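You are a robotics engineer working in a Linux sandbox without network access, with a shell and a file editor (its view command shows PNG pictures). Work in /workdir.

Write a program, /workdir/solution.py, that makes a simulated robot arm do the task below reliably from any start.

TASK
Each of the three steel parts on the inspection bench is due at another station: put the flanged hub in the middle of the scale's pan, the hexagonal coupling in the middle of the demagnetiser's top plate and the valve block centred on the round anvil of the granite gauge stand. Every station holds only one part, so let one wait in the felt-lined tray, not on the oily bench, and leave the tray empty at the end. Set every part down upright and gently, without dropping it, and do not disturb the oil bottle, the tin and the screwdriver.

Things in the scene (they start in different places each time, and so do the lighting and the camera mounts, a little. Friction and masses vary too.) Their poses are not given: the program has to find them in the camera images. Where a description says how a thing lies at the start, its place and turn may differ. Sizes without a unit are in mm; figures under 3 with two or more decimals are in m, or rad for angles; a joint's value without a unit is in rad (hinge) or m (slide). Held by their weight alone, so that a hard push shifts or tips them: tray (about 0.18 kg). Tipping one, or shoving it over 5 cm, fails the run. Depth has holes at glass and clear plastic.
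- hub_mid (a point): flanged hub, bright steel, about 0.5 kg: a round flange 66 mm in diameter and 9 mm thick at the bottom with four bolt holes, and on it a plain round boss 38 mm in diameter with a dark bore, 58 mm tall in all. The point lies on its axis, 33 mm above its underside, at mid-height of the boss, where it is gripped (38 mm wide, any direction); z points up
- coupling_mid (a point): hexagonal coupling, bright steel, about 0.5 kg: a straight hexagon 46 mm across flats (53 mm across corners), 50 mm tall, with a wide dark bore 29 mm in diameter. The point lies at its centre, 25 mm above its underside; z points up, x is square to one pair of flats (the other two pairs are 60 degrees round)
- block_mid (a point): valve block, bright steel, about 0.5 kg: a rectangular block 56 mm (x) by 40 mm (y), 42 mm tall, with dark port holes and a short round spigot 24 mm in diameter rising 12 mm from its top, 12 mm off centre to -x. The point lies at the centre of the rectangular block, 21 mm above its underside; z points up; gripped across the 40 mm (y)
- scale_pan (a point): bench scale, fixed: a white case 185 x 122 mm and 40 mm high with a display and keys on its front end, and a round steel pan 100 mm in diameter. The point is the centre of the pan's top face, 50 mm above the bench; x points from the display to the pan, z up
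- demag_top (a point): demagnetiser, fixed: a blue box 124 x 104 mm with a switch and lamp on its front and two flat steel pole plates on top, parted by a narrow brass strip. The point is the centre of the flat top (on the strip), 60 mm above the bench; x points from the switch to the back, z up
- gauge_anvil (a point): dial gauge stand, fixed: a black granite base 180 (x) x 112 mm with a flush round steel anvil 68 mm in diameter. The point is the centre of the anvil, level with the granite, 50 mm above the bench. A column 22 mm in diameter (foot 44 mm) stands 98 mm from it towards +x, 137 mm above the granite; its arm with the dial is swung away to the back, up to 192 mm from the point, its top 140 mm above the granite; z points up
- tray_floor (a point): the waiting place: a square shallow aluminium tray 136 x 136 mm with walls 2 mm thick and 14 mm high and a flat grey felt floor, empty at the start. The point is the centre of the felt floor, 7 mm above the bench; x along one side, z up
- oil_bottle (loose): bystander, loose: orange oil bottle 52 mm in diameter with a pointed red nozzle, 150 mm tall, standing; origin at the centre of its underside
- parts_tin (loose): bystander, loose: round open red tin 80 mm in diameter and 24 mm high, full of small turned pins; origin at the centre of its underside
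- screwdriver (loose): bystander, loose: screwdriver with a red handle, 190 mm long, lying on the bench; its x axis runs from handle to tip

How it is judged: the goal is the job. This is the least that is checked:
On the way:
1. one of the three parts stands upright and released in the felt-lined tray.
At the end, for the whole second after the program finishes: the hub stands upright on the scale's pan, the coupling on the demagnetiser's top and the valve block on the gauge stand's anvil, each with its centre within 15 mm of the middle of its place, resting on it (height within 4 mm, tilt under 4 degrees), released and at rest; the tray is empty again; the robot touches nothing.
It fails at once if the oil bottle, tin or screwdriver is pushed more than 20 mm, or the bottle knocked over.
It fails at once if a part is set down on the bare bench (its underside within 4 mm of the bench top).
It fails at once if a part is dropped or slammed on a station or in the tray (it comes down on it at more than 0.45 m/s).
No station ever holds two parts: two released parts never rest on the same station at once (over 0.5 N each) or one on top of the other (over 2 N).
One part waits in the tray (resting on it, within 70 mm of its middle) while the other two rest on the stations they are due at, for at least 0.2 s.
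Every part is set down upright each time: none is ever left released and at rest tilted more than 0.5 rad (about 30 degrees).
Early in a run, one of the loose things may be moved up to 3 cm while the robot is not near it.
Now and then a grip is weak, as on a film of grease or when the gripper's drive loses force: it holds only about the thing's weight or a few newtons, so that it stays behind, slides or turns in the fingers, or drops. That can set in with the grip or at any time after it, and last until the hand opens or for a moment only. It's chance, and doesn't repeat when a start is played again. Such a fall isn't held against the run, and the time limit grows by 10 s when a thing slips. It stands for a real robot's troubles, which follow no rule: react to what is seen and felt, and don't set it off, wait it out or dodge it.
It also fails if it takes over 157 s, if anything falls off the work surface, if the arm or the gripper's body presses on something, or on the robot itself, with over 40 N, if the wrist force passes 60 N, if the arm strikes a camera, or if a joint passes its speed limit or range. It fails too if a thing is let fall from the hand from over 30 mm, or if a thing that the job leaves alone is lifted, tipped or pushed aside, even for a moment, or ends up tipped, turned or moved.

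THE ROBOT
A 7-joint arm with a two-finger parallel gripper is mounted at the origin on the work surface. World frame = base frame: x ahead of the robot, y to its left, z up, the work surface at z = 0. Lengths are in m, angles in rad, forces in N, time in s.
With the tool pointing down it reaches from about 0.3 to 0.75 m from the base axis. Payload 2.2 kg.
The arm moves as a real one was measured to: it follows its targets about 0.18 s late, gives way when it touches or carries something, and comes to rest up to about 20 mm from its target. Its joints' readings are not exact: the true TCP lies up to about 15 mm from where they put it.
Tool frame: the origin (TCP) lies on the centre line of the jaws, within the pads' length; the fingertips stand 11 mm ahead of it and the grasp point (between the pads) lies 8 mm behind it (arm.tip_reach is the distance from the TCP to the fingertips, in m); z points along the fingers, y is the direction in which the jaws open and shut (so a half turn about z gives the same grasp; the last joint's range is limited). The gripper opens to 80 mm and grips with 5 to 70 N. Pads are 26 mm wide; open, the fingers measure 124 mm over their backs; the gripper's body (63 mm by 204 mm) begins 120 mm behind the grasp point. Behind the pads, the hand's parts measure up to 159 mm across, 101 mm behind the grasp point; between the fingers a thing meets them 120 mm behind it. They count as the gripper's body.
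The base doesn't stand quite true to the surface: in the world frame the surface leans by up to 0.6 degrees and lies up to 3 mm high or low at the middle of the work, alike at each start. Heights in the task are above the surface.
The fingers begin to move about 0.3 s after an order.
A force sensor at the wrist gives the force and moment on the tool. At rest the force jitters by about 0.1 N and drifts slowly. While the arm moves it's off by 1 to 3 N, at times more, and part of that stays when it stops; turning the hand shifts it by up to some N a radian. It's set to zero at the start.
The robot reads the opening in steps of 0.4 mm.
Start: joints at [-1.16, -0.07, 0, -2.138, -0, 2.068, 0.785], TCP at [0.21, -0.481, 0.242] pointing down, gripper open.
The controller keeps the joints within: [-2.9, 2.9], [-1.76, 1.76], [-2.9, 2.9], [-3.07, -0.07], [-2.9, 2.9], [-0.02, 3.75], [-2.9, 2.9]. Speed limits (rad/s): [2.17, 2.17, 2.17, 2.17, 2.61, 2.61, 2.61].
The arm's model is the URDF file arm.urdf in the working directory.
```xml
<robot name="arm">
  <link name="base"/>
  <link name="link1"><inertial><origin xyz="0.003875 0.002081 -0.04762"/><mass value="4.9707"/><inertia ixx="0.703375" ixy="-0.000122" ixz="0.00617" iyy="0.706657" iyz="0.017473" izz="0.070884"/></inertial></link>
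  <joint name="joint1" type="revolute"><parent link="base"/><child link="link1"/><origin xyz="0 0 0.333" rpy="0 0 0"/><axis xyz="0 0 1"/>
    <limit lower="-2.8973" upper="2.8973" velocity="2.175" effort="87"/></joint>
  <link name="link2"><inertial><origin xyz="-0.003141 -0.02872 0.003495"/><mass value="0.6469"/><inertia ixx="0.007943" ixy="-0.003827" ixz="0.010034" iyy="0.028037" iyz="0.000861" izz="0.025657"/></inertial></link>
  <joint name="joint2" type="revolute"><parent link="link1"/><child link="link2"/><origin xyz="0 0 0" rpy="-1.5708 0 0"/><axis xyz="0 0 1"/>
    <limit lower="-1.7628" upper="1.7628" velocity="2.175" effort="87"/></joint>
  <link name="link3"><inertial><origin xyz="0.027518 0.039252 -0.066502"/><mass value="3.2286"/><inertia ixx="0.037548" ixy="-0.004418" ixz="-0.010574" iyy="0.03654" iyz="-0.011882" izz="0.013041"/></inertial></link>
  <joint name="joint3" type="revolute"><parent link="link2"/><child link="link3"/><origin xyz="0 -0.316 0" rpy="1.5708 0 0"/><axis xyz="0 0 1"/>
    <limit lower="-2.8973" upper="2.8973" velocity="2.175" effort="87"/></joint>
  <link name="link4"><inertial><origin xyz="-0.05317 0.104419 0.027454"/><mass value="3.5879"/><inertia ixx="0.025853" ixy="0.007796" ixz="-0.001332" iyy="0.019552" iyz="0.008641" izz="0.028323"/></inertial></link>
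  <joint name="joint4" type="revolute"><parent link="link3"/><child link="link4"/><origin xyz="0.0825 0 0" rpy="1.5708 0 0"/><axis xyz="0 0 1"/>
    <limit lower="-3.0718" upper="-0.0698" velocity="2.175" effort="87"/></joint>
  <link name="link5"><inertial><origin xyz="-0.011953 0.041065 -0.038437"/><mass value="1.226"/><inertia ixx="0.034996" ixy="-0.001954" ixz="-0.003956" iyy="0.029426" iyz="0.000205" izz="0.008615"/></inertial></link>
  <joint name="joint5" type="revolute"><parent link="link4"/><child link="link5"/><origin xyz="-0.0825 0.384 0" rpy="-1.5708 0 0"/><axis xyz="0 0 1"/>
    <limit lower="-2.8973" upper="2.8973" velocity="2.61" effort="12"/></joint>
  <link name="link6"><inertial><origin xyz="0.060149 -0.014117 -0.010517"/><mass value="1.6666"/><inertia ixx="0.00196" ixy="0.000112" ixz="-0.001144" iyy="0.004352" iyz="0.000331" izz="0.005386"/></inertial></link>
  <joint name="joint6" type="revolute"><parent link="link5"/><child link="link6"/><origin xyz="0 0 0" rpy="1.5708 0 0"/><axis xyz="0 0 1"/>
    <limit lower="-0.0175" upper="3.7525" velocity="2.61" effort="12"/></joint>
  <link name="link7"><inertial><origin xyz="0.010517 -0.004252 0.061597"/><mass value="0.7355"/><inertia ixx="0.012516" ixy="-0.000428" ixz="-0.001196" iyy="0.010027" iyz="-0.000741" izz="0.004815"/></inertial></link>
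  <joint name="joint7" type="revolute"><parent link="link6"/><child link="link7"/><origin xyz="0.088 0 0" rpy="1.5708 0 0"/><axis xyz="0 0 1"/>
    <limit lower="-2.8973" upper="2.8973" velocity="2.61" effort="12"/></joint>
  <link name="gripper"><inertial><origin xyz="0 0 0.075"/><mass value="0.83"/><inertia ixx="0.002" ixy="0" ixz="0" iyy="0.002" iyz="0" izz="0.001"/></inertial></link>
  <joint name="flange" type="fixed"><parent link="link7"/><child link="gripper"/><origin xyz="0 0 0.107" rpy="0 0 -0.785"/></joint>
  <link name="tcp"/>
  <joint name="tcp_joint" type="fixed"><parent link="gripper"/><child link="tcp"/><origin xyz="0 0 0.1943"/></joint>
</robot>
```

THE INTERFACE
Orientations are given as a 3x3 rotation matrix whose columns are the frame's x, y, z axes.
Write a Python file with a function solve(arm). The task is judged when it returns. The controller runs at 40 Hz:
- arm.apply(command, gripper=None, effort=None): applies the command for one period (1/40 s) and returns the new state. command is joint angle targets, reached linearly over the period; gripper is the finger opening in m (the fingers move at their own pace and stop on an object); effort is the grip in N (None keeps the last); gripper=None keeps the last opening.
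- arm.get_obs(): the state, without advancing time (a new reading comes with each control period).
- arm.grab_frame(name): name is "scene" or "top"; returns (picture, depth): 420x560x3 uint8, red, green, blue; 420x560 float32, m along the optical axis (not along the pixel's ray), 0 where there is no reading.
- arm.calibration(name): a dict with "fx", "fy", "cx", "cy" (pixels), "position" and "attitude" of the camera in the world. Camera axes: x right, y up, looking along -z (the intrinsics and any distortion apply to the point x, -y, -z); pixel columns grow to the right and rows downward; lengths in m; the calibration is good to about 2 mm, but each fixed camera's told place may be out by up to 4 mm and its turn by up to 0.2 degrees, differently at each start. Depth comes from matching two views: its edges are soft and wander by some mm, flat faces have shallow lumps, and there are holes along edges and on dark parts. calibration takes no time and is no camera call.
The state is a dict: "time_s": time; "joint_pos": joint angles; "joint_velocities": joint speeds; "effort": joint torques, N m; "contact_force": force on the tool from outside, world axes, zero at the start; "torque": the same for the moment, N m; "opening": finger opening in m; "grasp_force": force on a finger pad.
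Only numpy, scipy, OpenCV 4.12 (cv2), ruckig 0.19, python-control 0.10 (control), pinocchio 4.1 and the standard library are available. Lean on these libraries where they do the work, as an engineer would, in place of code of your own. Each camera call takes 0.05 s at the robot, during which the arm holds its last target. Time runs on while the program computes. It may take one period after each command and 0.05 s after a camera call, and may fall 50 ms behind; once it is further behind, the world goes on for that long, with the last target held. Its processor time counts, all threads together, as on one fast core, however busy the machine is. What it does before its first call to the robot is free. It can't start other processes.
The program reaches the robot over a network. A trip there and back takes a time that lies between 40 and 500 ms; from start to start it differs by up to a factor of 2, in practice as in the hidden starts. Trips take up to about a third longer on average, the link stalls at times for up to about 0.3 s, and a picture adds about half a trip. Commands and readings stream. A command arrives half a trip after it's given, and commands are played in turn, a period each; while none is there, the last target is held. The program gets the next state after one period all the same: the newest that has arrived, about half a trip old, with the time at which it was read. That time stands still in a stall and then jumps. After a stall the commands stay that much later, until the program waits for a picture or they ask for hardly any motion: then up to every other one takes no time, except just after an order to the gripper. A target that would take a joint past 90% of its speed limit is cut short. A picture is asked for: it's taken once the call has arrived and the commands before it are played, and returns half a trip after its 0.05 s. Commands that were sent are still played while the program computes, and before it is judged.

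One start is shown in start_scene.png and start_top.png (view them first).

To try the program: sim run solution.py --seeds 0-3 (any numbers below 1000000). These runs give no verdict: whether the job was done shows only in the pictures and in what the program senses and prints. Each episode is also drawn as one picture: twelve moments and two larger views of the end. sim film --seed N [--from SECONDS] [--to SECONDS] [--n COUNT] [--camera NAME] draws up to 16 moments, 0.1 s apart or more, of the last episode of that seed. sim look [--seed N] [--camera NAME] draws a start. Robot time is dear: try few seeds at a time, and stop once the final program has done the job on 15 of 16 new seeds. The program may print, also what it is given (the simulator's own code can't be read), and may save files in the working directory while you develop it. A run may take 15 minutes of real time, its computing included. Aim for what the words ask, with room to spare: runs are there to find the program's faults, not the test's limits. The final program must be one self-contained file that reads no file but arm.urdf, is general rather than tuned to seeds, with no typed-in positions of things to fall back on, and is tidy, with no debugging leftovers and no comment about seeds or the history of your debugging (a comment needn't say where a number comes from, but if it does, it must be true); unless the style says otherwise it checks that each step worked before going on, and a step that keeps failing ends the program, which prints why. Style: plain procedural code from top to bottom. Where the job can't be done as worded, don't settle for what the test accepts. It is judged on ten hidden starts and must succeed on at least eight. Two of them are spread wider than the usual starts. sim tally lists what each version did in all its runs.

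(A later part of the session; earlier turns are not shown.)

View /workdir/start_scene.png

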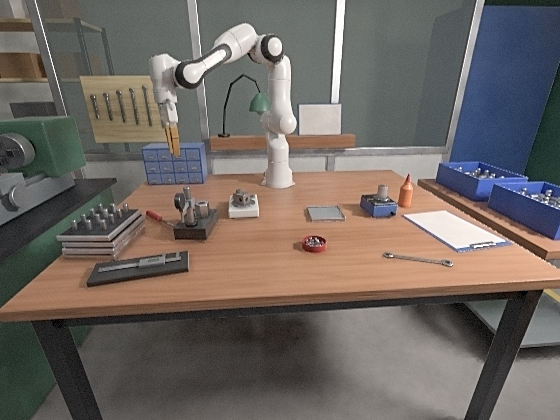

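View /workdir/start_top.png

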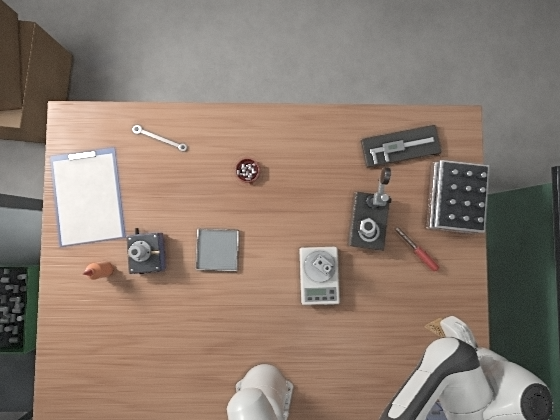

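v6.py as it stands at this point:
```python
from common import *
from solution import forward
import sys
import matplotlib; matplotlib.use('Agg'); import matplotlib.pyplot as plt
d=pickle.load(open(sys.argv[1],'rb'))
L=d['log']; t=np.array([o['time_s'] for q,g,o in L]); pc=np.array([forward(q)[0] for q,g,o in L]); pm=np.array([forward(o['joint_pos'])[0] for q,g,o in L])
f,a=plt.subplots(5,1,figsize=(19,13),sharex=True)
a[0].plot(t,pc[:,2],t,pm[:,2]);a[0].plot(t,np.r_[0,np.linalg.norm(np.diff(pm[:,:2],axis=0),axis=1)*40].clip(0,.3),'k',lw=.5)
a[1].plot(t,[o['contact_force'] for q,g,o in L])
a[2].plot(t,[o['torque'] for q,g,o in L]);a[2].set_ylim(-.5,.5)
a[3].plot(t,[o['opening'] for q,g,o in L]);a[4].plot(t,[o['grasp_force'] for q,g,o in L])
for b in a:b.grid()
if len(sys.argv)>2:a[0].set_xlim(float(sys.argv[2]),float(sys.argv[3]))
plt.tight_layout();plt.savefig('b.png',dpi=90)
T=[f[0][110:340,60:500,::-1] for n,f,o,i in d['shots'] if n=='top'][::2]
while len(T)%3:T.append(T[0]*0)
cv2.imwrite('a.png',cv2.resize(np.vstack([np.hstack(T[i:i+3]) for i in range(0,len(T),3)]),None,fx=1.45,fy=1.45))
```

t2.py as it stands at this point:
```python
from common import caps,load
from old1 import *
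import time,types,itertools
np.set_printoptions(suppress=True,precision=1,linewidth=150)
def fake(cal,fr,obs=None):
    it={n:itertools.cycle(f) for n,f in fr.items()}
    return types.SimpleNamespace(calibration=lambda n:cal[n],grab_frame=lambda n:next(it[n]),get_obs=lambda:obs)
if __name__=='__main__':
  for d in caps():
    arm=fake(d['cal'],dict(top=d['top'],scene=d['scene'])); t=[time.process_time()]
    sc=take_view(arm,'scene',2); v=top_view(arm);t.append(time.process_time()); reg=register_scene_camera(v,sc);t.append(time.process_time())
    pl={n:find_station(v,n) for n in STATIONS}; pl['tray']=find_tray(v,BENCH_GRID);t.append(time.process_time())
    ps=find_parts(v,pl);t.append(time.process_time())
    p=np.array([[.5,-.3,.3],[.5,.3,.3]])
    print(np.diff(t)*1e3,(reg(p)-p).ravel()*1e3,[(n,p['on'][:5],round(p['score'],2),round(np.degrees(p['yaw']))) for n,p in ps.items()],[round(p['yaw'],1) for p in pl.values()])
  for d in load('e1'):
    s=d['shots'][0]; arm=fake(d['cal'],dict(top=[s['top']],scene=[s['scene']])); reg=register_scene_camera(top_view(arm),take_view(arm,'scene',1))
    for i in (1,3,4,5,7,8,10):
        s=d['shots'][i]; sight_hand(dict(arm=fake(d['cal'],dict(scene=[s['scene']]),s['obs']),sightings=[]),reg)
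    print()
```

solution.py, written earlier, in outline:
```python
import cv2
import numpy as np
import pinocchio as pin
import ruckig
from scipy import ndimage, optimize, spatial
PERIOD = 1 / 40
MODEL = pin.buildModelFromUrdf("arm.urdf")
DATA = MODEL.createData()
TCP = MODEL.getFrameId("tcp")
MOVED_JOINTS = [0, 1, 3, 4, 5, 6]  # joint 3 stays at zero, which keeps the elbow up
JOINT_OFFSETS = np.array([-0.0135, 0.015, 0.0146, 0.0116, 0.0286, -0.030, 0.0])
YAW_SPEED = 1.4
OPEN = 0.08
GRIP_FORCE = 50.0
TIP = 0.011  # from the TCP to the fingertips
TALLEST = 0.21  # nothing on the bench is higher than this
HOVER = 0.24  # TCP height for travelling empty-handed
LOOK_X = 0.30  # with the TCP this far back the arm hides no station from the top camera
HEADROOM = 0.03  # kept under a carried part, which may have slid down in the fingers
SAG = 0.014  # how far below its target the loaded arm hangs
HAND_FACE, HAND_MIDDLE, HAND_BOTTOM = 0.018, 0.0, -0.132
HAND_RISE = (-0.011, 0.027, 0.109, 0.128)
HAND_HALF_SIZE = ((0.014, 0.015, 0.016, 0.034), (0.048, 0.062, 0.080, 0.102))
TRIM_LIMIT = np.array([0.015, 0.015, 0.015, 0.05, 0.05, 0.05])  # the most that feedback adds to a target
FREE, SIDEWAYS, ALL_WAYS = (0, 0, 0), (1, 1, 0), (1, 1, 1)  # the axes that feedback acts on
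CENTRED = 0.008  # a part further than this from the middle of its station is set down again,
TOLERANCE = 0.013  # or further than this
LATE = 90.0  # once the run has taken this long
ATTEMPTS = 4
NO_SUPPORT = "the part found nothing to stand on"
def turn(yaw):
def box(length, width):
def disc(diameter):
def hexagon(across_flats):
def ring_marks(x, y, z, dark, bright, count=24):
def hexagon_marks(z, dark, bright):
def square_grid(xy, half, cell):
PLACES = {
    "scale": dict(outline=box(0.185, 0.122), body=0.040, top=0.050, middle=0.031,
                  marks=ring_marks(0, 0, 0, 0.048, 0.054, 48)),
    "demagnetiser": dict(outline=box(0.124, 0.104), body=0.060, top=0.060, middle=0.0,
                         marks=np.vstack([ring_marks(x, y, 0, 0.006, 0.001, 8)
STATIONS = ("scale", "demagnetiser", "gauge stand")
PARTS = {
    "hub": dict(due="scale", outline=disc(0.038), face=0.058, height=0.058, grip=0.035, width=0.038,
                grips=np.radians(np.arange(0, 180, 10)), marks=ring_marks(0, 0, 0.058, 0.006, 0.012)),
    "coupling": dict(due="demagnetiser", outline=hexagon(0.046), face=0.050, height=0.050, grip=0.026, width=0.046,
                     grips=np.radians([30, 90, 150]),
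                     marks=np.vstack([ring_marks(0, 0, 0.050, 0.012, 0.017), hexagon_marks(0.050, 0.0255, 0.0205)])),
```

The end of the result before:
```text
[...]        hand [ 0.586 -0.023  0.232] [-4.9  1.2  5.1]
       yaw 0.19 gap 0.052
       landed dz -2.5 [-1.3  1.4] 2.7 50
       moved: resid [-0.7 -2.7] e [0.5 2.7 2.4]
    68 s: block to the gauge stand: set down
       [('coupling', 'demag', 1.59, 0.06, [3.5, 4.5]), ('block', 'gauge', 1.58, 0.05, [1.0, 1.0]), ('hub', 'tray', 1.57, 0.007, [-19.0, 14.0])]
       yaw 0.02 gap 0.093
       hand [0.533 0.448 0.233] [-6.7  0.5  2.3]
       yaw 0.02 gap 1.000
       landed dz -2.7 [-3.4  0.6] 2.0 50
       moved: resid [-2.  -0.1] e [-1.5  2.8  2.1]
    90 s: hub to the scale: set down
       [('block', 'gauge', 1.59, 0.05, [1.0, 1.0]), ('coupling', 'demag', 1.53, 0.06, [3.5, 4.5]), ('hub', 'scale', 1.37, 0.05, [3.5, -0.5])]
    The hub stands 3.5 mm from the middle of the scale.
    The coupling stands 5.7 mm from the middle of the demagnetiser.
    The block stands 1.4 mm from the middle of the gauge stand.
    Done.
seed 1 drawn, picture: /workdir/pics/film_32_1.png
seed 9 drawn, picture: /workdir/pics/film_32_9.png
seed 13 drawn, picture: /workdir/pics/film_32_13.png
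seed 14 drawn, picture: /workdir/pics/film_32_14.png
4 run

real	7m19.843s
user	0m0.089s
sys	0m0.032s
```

```bash
cd /workdir; python v6.py data/run_1799219759460140.pkl; cat > t5.py <<'E'
from t2 import fake
from solution import *
import solution,pickle,glob
np.set_printoptions(suppress=True,precision=1,linewidth=150)
mo=solution.match_outline
for f in sorted(glob.glob('data/run_*'))[2:]:
    d=pickle.load(open(f,'rb')); T=[s for s in d['shots'] if s[0]=='top']; v=top_view(fake(d['cal'],dict(top=[T[0][1],T[1][1]])))
    pl={'tray':find_tray(v,BENCH_GRID,.6)}; print(f[-10:],pl['tray']['middle']*1e3,end=' ')
    for k in(2,4,6):
        w=top_view(fake(d['cal'],dict(top=[T[k][1],T[k+1][1]])),v['bench']); sc=[]
        solution.match_outline=lambda *a:(sc.append(mo(*a)),sc[-1])[1]
        follow_tray(w,pl); print('| t%.0f %.2f'%(T[k][2]['time_s'],sc[0][0]),sc[0][1]*1e3,end=' ')
    print()
E
OPENBLAS_NUM_THREADS=1 python t5.py
```

View /workdir/a.png

```text
620527.pkl [ 470. -140.] | t9 0.84 [ 486. -148.] | t23 0.78 [ 502. -156.] | t43 0.77 [ 502. -156.] 
622846.pkl [ 580. -300.] | t9 0.84 [ 600. -304.] | t23 0.82 [ 616. -320.] | t43 0.82 [ 616. -320.] 
625328.pkl [445. 200.] | t10 0.85 [417. 212.] | t24 0.81 [417. 208.] | t46 0.80 [417. 212.] 
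629934.pkl [ 510. -260.] | t9 0.83 [ 526. -248.] | t23 0.78 [ 526. -248.] | t44 0.77 [ 526. -248.] 
825584.pkl [595. 330.] | t10 0.73 [583. 326.] | t25 0.69 [583. 326.] | t46 0.68 [583. 322.] 
978984.pkl [ 470. -140.] | t10 0.84 [ 486. -148.] | t24 0.79 [ 486. -148.] | t44 0.82 [ 486. -148.] 
069667.pkl [ 390. -270.] | t9 0.73 [ 406. -274.] | t22 0.72 [ 406. -266.] | t42 0.72 [ 406. -266.] 
230284.pkl [ 460. -420.] | t10 0.76 [ 484. -424.] | t25 0.82 [ 484. -420.] | t50 0.83 [ 484. -420.] 
377778.pkl [530.   0.] | t8 0.83 [550.  12.] | t22 0.82 [550.   8.] | t44 0.82 [550.   8.] 
395977.pkl [435.  -5.] | t9 0.72 [423.   7.] | t23 0.73 [423.   3.] | t46 0.72 [423.   3.] 
483043.pkl [535. 260.] | t10 0.88 [527. 284.] | t26 0.83 [527. 284.] | t46 0.84 [527. 284.] 
717769.pkl [475. 330.] | t11 0.27 [479. 298.] | t25 0.82 [483. 310.] | t47 0.83 [483. 310.] 
437451.pkl [410. 405.] | t11 0.63 [434. 397.] | t26 0.74 [434. 397.] | t46 0.75 [434. 397.] 
440447.pkl [510. 295.] | t9 0.77 [506. 275.] | t24 0.70 [506. 267.] | t44 0.71 [506. 267.] 
458187.pkl [530.   0.] | t9 0.85 [550.  12.] | t24 0.82 [550.   8.] | t46 0.83 [550.  12.] 
460140.pkl [535. 445.] | t10 0.37 [539. 513.] | t26 0.52 [555. 437.] | t47 0.52 [555. 437.]
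```

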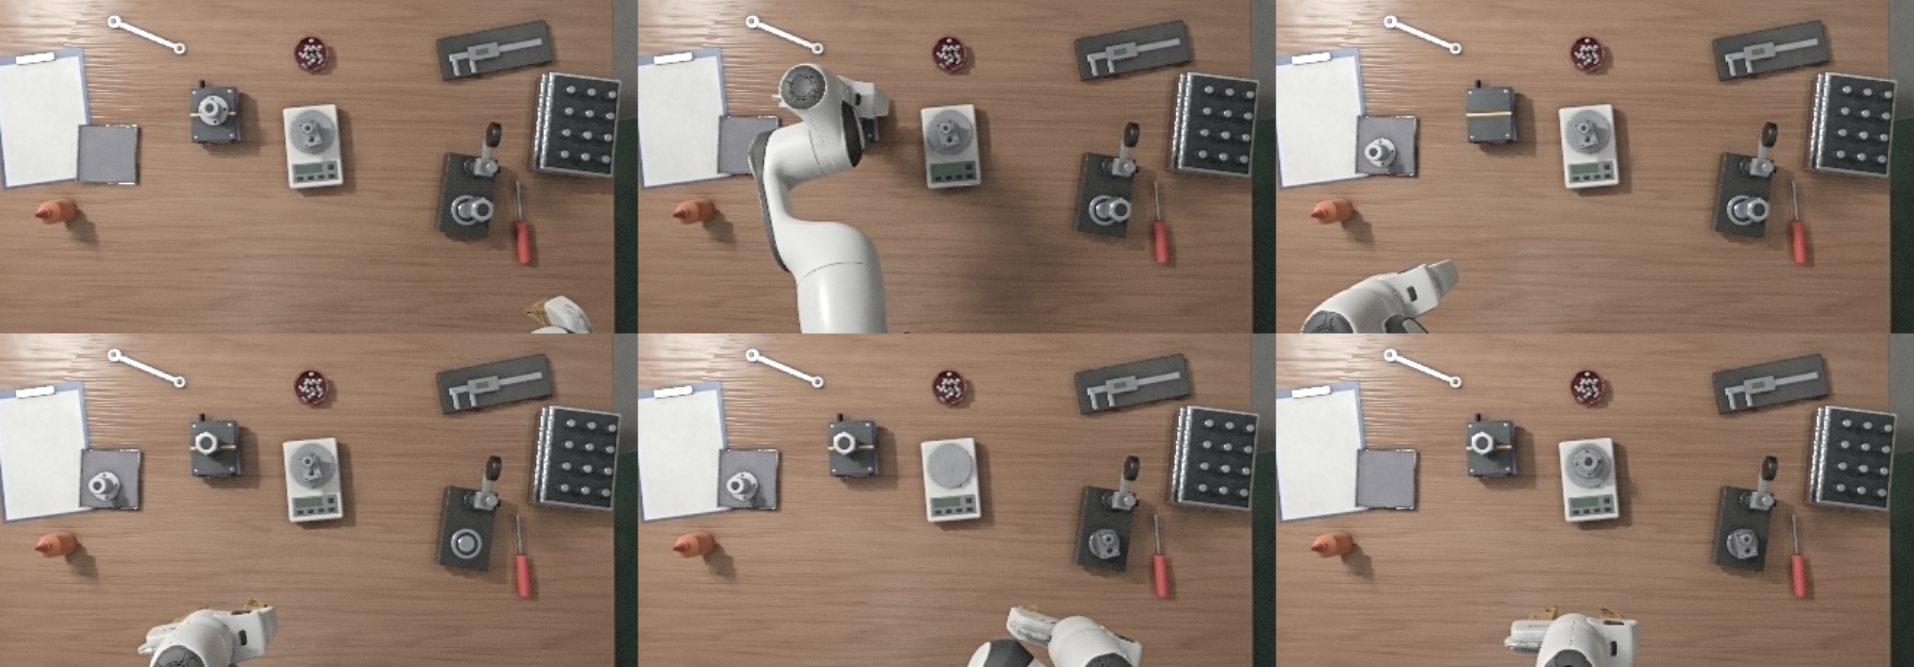

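```bash
cd /workdir; cat > t6.py <<'E'
from t2 import fake
from solution import *
import solution,pickle,glob
np.set_printoptions(suppress=True,precision=0,linewidth=150)
def ft(view,grid):
    spec = PLACES["tray"]
    points = above(view["bench"], grid, spec["body"])
    height = sample(view, view["height"], points)
    on_bench=abs(view["height"]) < 0.004
    felt = (sample(view, view["warmth"], points) < np.median(view["warmth"][on_bench]) / 2)&(sample(view,view['grey'],points)<1.4*np.median(view['grey'][on_bench]))
    evidence = np.where(felt & (height > 0.001), 1.0, -1.0) * (height < 0.025)
    return match_outline(evidence, grid, spec["outline"], np.radians(np.arange(-45, 45, 7.5)))
for f in sorted(glob.glob('data/run_*')):
    d=pickle.load(open(f,'rb')); T=[s for s in d['shots'] if s[0]=='top'];S=[s for s in d['shots'] if s[0]=='scene']; v=top_view(fake(d['cal'],dict(top=[T[0][1],T[1][1]])))
    sc,c,_=ft(v,BENCH_GRID); m=np.median(v['grey'][abs(v['height'])<.004])
    g=lambda xy:np.median(sample(v,v['grey'],above(v['bench'],square_grid(np.array(xy),.04,.005),.005)))/m
    print(f[-10:],'felt %.2f paper %.2f'%(g(c),g([.6,.6])),'%.2f'%sc,c*1e3,end=' ')
    for k in(2,4):
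        w=top_view(fake(d['cal'],dict(top=[T[k][1],T[k+1][1]])),v['bench']); sc,c2,_=ft(w,square_grid(c,.14,.004)); print('| top t%.0f %.2f'%(T[k][2]['time_s'],sc),(c2-c)*1e3,end=' ')
    for k in(0,2,3):
        w=take_view(fake(d['cal'],dict(scene=[S[k][1]])),'scene',1); w['bench']=fit_bench(w); w['height']=height_of(w['bench'],w['points'])
        sc,c2,_=ft(w,square_grid(c,.14,.004)); print('| sc t%.0f %.2f'%(S[k][2]['time_s'],sc),(c2-c)*1e3,end=' ')
    print()
E
OPENBLAS_NUM_THREADS=1 python t6.py
```

```text
407205.pkl felt 1.09 paper 1.65 0.89 [415. 405.] | top t22 0.74 [20. -8.] | top t43 0.73 [20. -8.] | sc t0 0.68 [-20.   0.] | sc t4 0.72 [  4. -12.] | sc t25 0.61 [ 44. -12.] 
513878.pkl felt 1.10 paper 1.73 0.84 [430. 180.] | top t22 0.81 [  4. -20.] | top t41 0.80 [  4. -20.] | sc t0 0.63 [-12.  -4.] | sc t3 0.62 [-12.  -4.] | sc t24 0.62 [ -4. -24.] 
620527.pkl felt 1.02 paper 1.80 0.86 [ 470. -140.] | top t9 0.85 [ 16. -12.] | top t23 0.82 [ 32. -16.] | sc t0 0.85 [-4.  0.] | sc t4 0.86 [-4.  0.] | sc t26 0.81 [ 32. -16.] 
622846.pkl felt 1.11 paper 1.84 0.89 [ 580. -300.] | top t9 0.86 [20. -8.] | top t23 0.84 [ 36. -16.] | sc t0 0.82 [-4.  4.] | sc t4 0.85 [16. -4.] | sc t26 0.77 [ 32. -16.] 
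625328.pkl felt 1.24 paper 1.82 0.87 [445. 200.] | top t10 0.86 [-28.  12.] | top t24 0.80 [-28.   8.] | sc t0 0.74 [-12.  -4.] | sc t3 0.73 [-16.  -4.] | sc t27 0.69 [-40.   8.] 
629934.pkl felt 0.99 paper 1.86 0.88 [ 510. -255.] | top t9 0.84 [16.  8.] | top t23 0.77 [16.  4.] | sc t0 0.77 [-8. -4.] | sc t4 0.81 [8. 8.] | sc t26 0.76 [12.  8.] 
825584.pkl felt 1.25 paper 1.81 0.84 [595. 330.] | top t10 0.76 [-12.  -4.] | top t25 0.70 [-16.  -4.] | sc t0 0.69 [-12.   8.] | sc t3 0.67 [-12.   8.] | sc t27 0.65 [-12.   0.] 
978984.pkl felt 1.02 paper 1.80 0.86 [ 470. -140.] | top t10 0.85 [ 16. -12.] | top t24 0.82 [ 16. -12.] | sc t0 0.85 [-4.  0.] | sc t4 0.86 [-4.  0.] | sc t27 0.77 [ 16. -12.] 
069667.pkl felt 1.06 paper 1.78 0.83 [ 390. -265.] | top t9 0.72 [16. -8.] | top t22 0.74 [16.  0.] | sc t0 0.62 [-4. -4.] | sc t3 0.71 [16.  0.] | sc t25 0.65 [20.  0.] 
230284.pkl felt 1.01 paper 1.60 0.85 [ 460. -420.] | top t10 0.76 [24. -4.] | top t25 0.82 [24.  0.] | sc t0 0.78 [-4.  4.] | sc t4 0.82 [-4.  4.] | sc t28 0.75 [20.  0.] 
377778.pkl felt 1.19 paper 1.84 0.87 [530.   0.] | top t8 0.84 [20.  8.] | top t22 0.84 [20.  8.] | sc t0 0.72 [-4.  4.] | sc t4 0.74 [12. 12.] | sc t25 0.71 [12.  8.] 
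395977.pkl felt 1.17 paper 1.84 0.88 [435.  -5.] | top t9 0.77 [-12.  12.] | top t23 0.75 [-12.   8.] | sc t0 0.70 [ 8. -4.] | sc t4 0.71 [-24.   8.] | sc t26 0.66 [-24.   8.] 
483043.pkl felt 1.23 paper 1.79 0.87 [535. 260.] | top t10 0.87 [-8. 24.] | top t26 0.78 [-8. 24.] | sc t0 0.79 [0. 0.] | sc t4 0.76 [0. 0.] | sc t28 0.70 [-8. 24.] 
717769.pkl felt 1.13 paper 1.77 0.88 [475. 330.] | top t11 0.27 [  4. -32.] | top t25 0.81 [  8. -20.] | sc t0 0.53 [-20.   8.] | sc t5 0.55 [-4. 16.] | sc t28 0.45 [ 0. -8.] 
437451.pkl felt 1.09 paper 1.65 0.89 [415. 405.] | top t11 0.61 [20. -4.] | top t26 0.75 [20. -8.] | sc t0 0.68 [-20.   0.] | sc t5 0.68 [  4. -12.] | sc t28 0.64 [ 48. -16.] 
440447.pkl felt 1.26 paper 1.77 0.86 [510. 295.] | top t9 0.77 [ -8. -20.] | top t24 0.67 [ -8. -28.] | sc t0 0.34 [ 0. 20.] | sc t4 0.24 [-32. -20.] | sc t27 0.25 [-36. -20.] 
458187.pkl felt 1.19 paper 1.84 0.87 [530.   0.] | top t9 0.87 [20.  8.] | top t24 0.84 [20.  8.] | sc t0 0.72 [-4.  4.] | sc t4 0.73 [8. 8.] | sc t27 0.69 [ 8. 12.] 
460140.pkl felt 1.23 paper 1.89 0.92 [535. 445.] | top t10 0.54 [24. -4.] | top t26 0.67 [20. -8.] | sc t0 0.70 [-20.   8.] | sc t5 0.69 [8. 0.] | sc t29 0.63 [4. 4.]
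```

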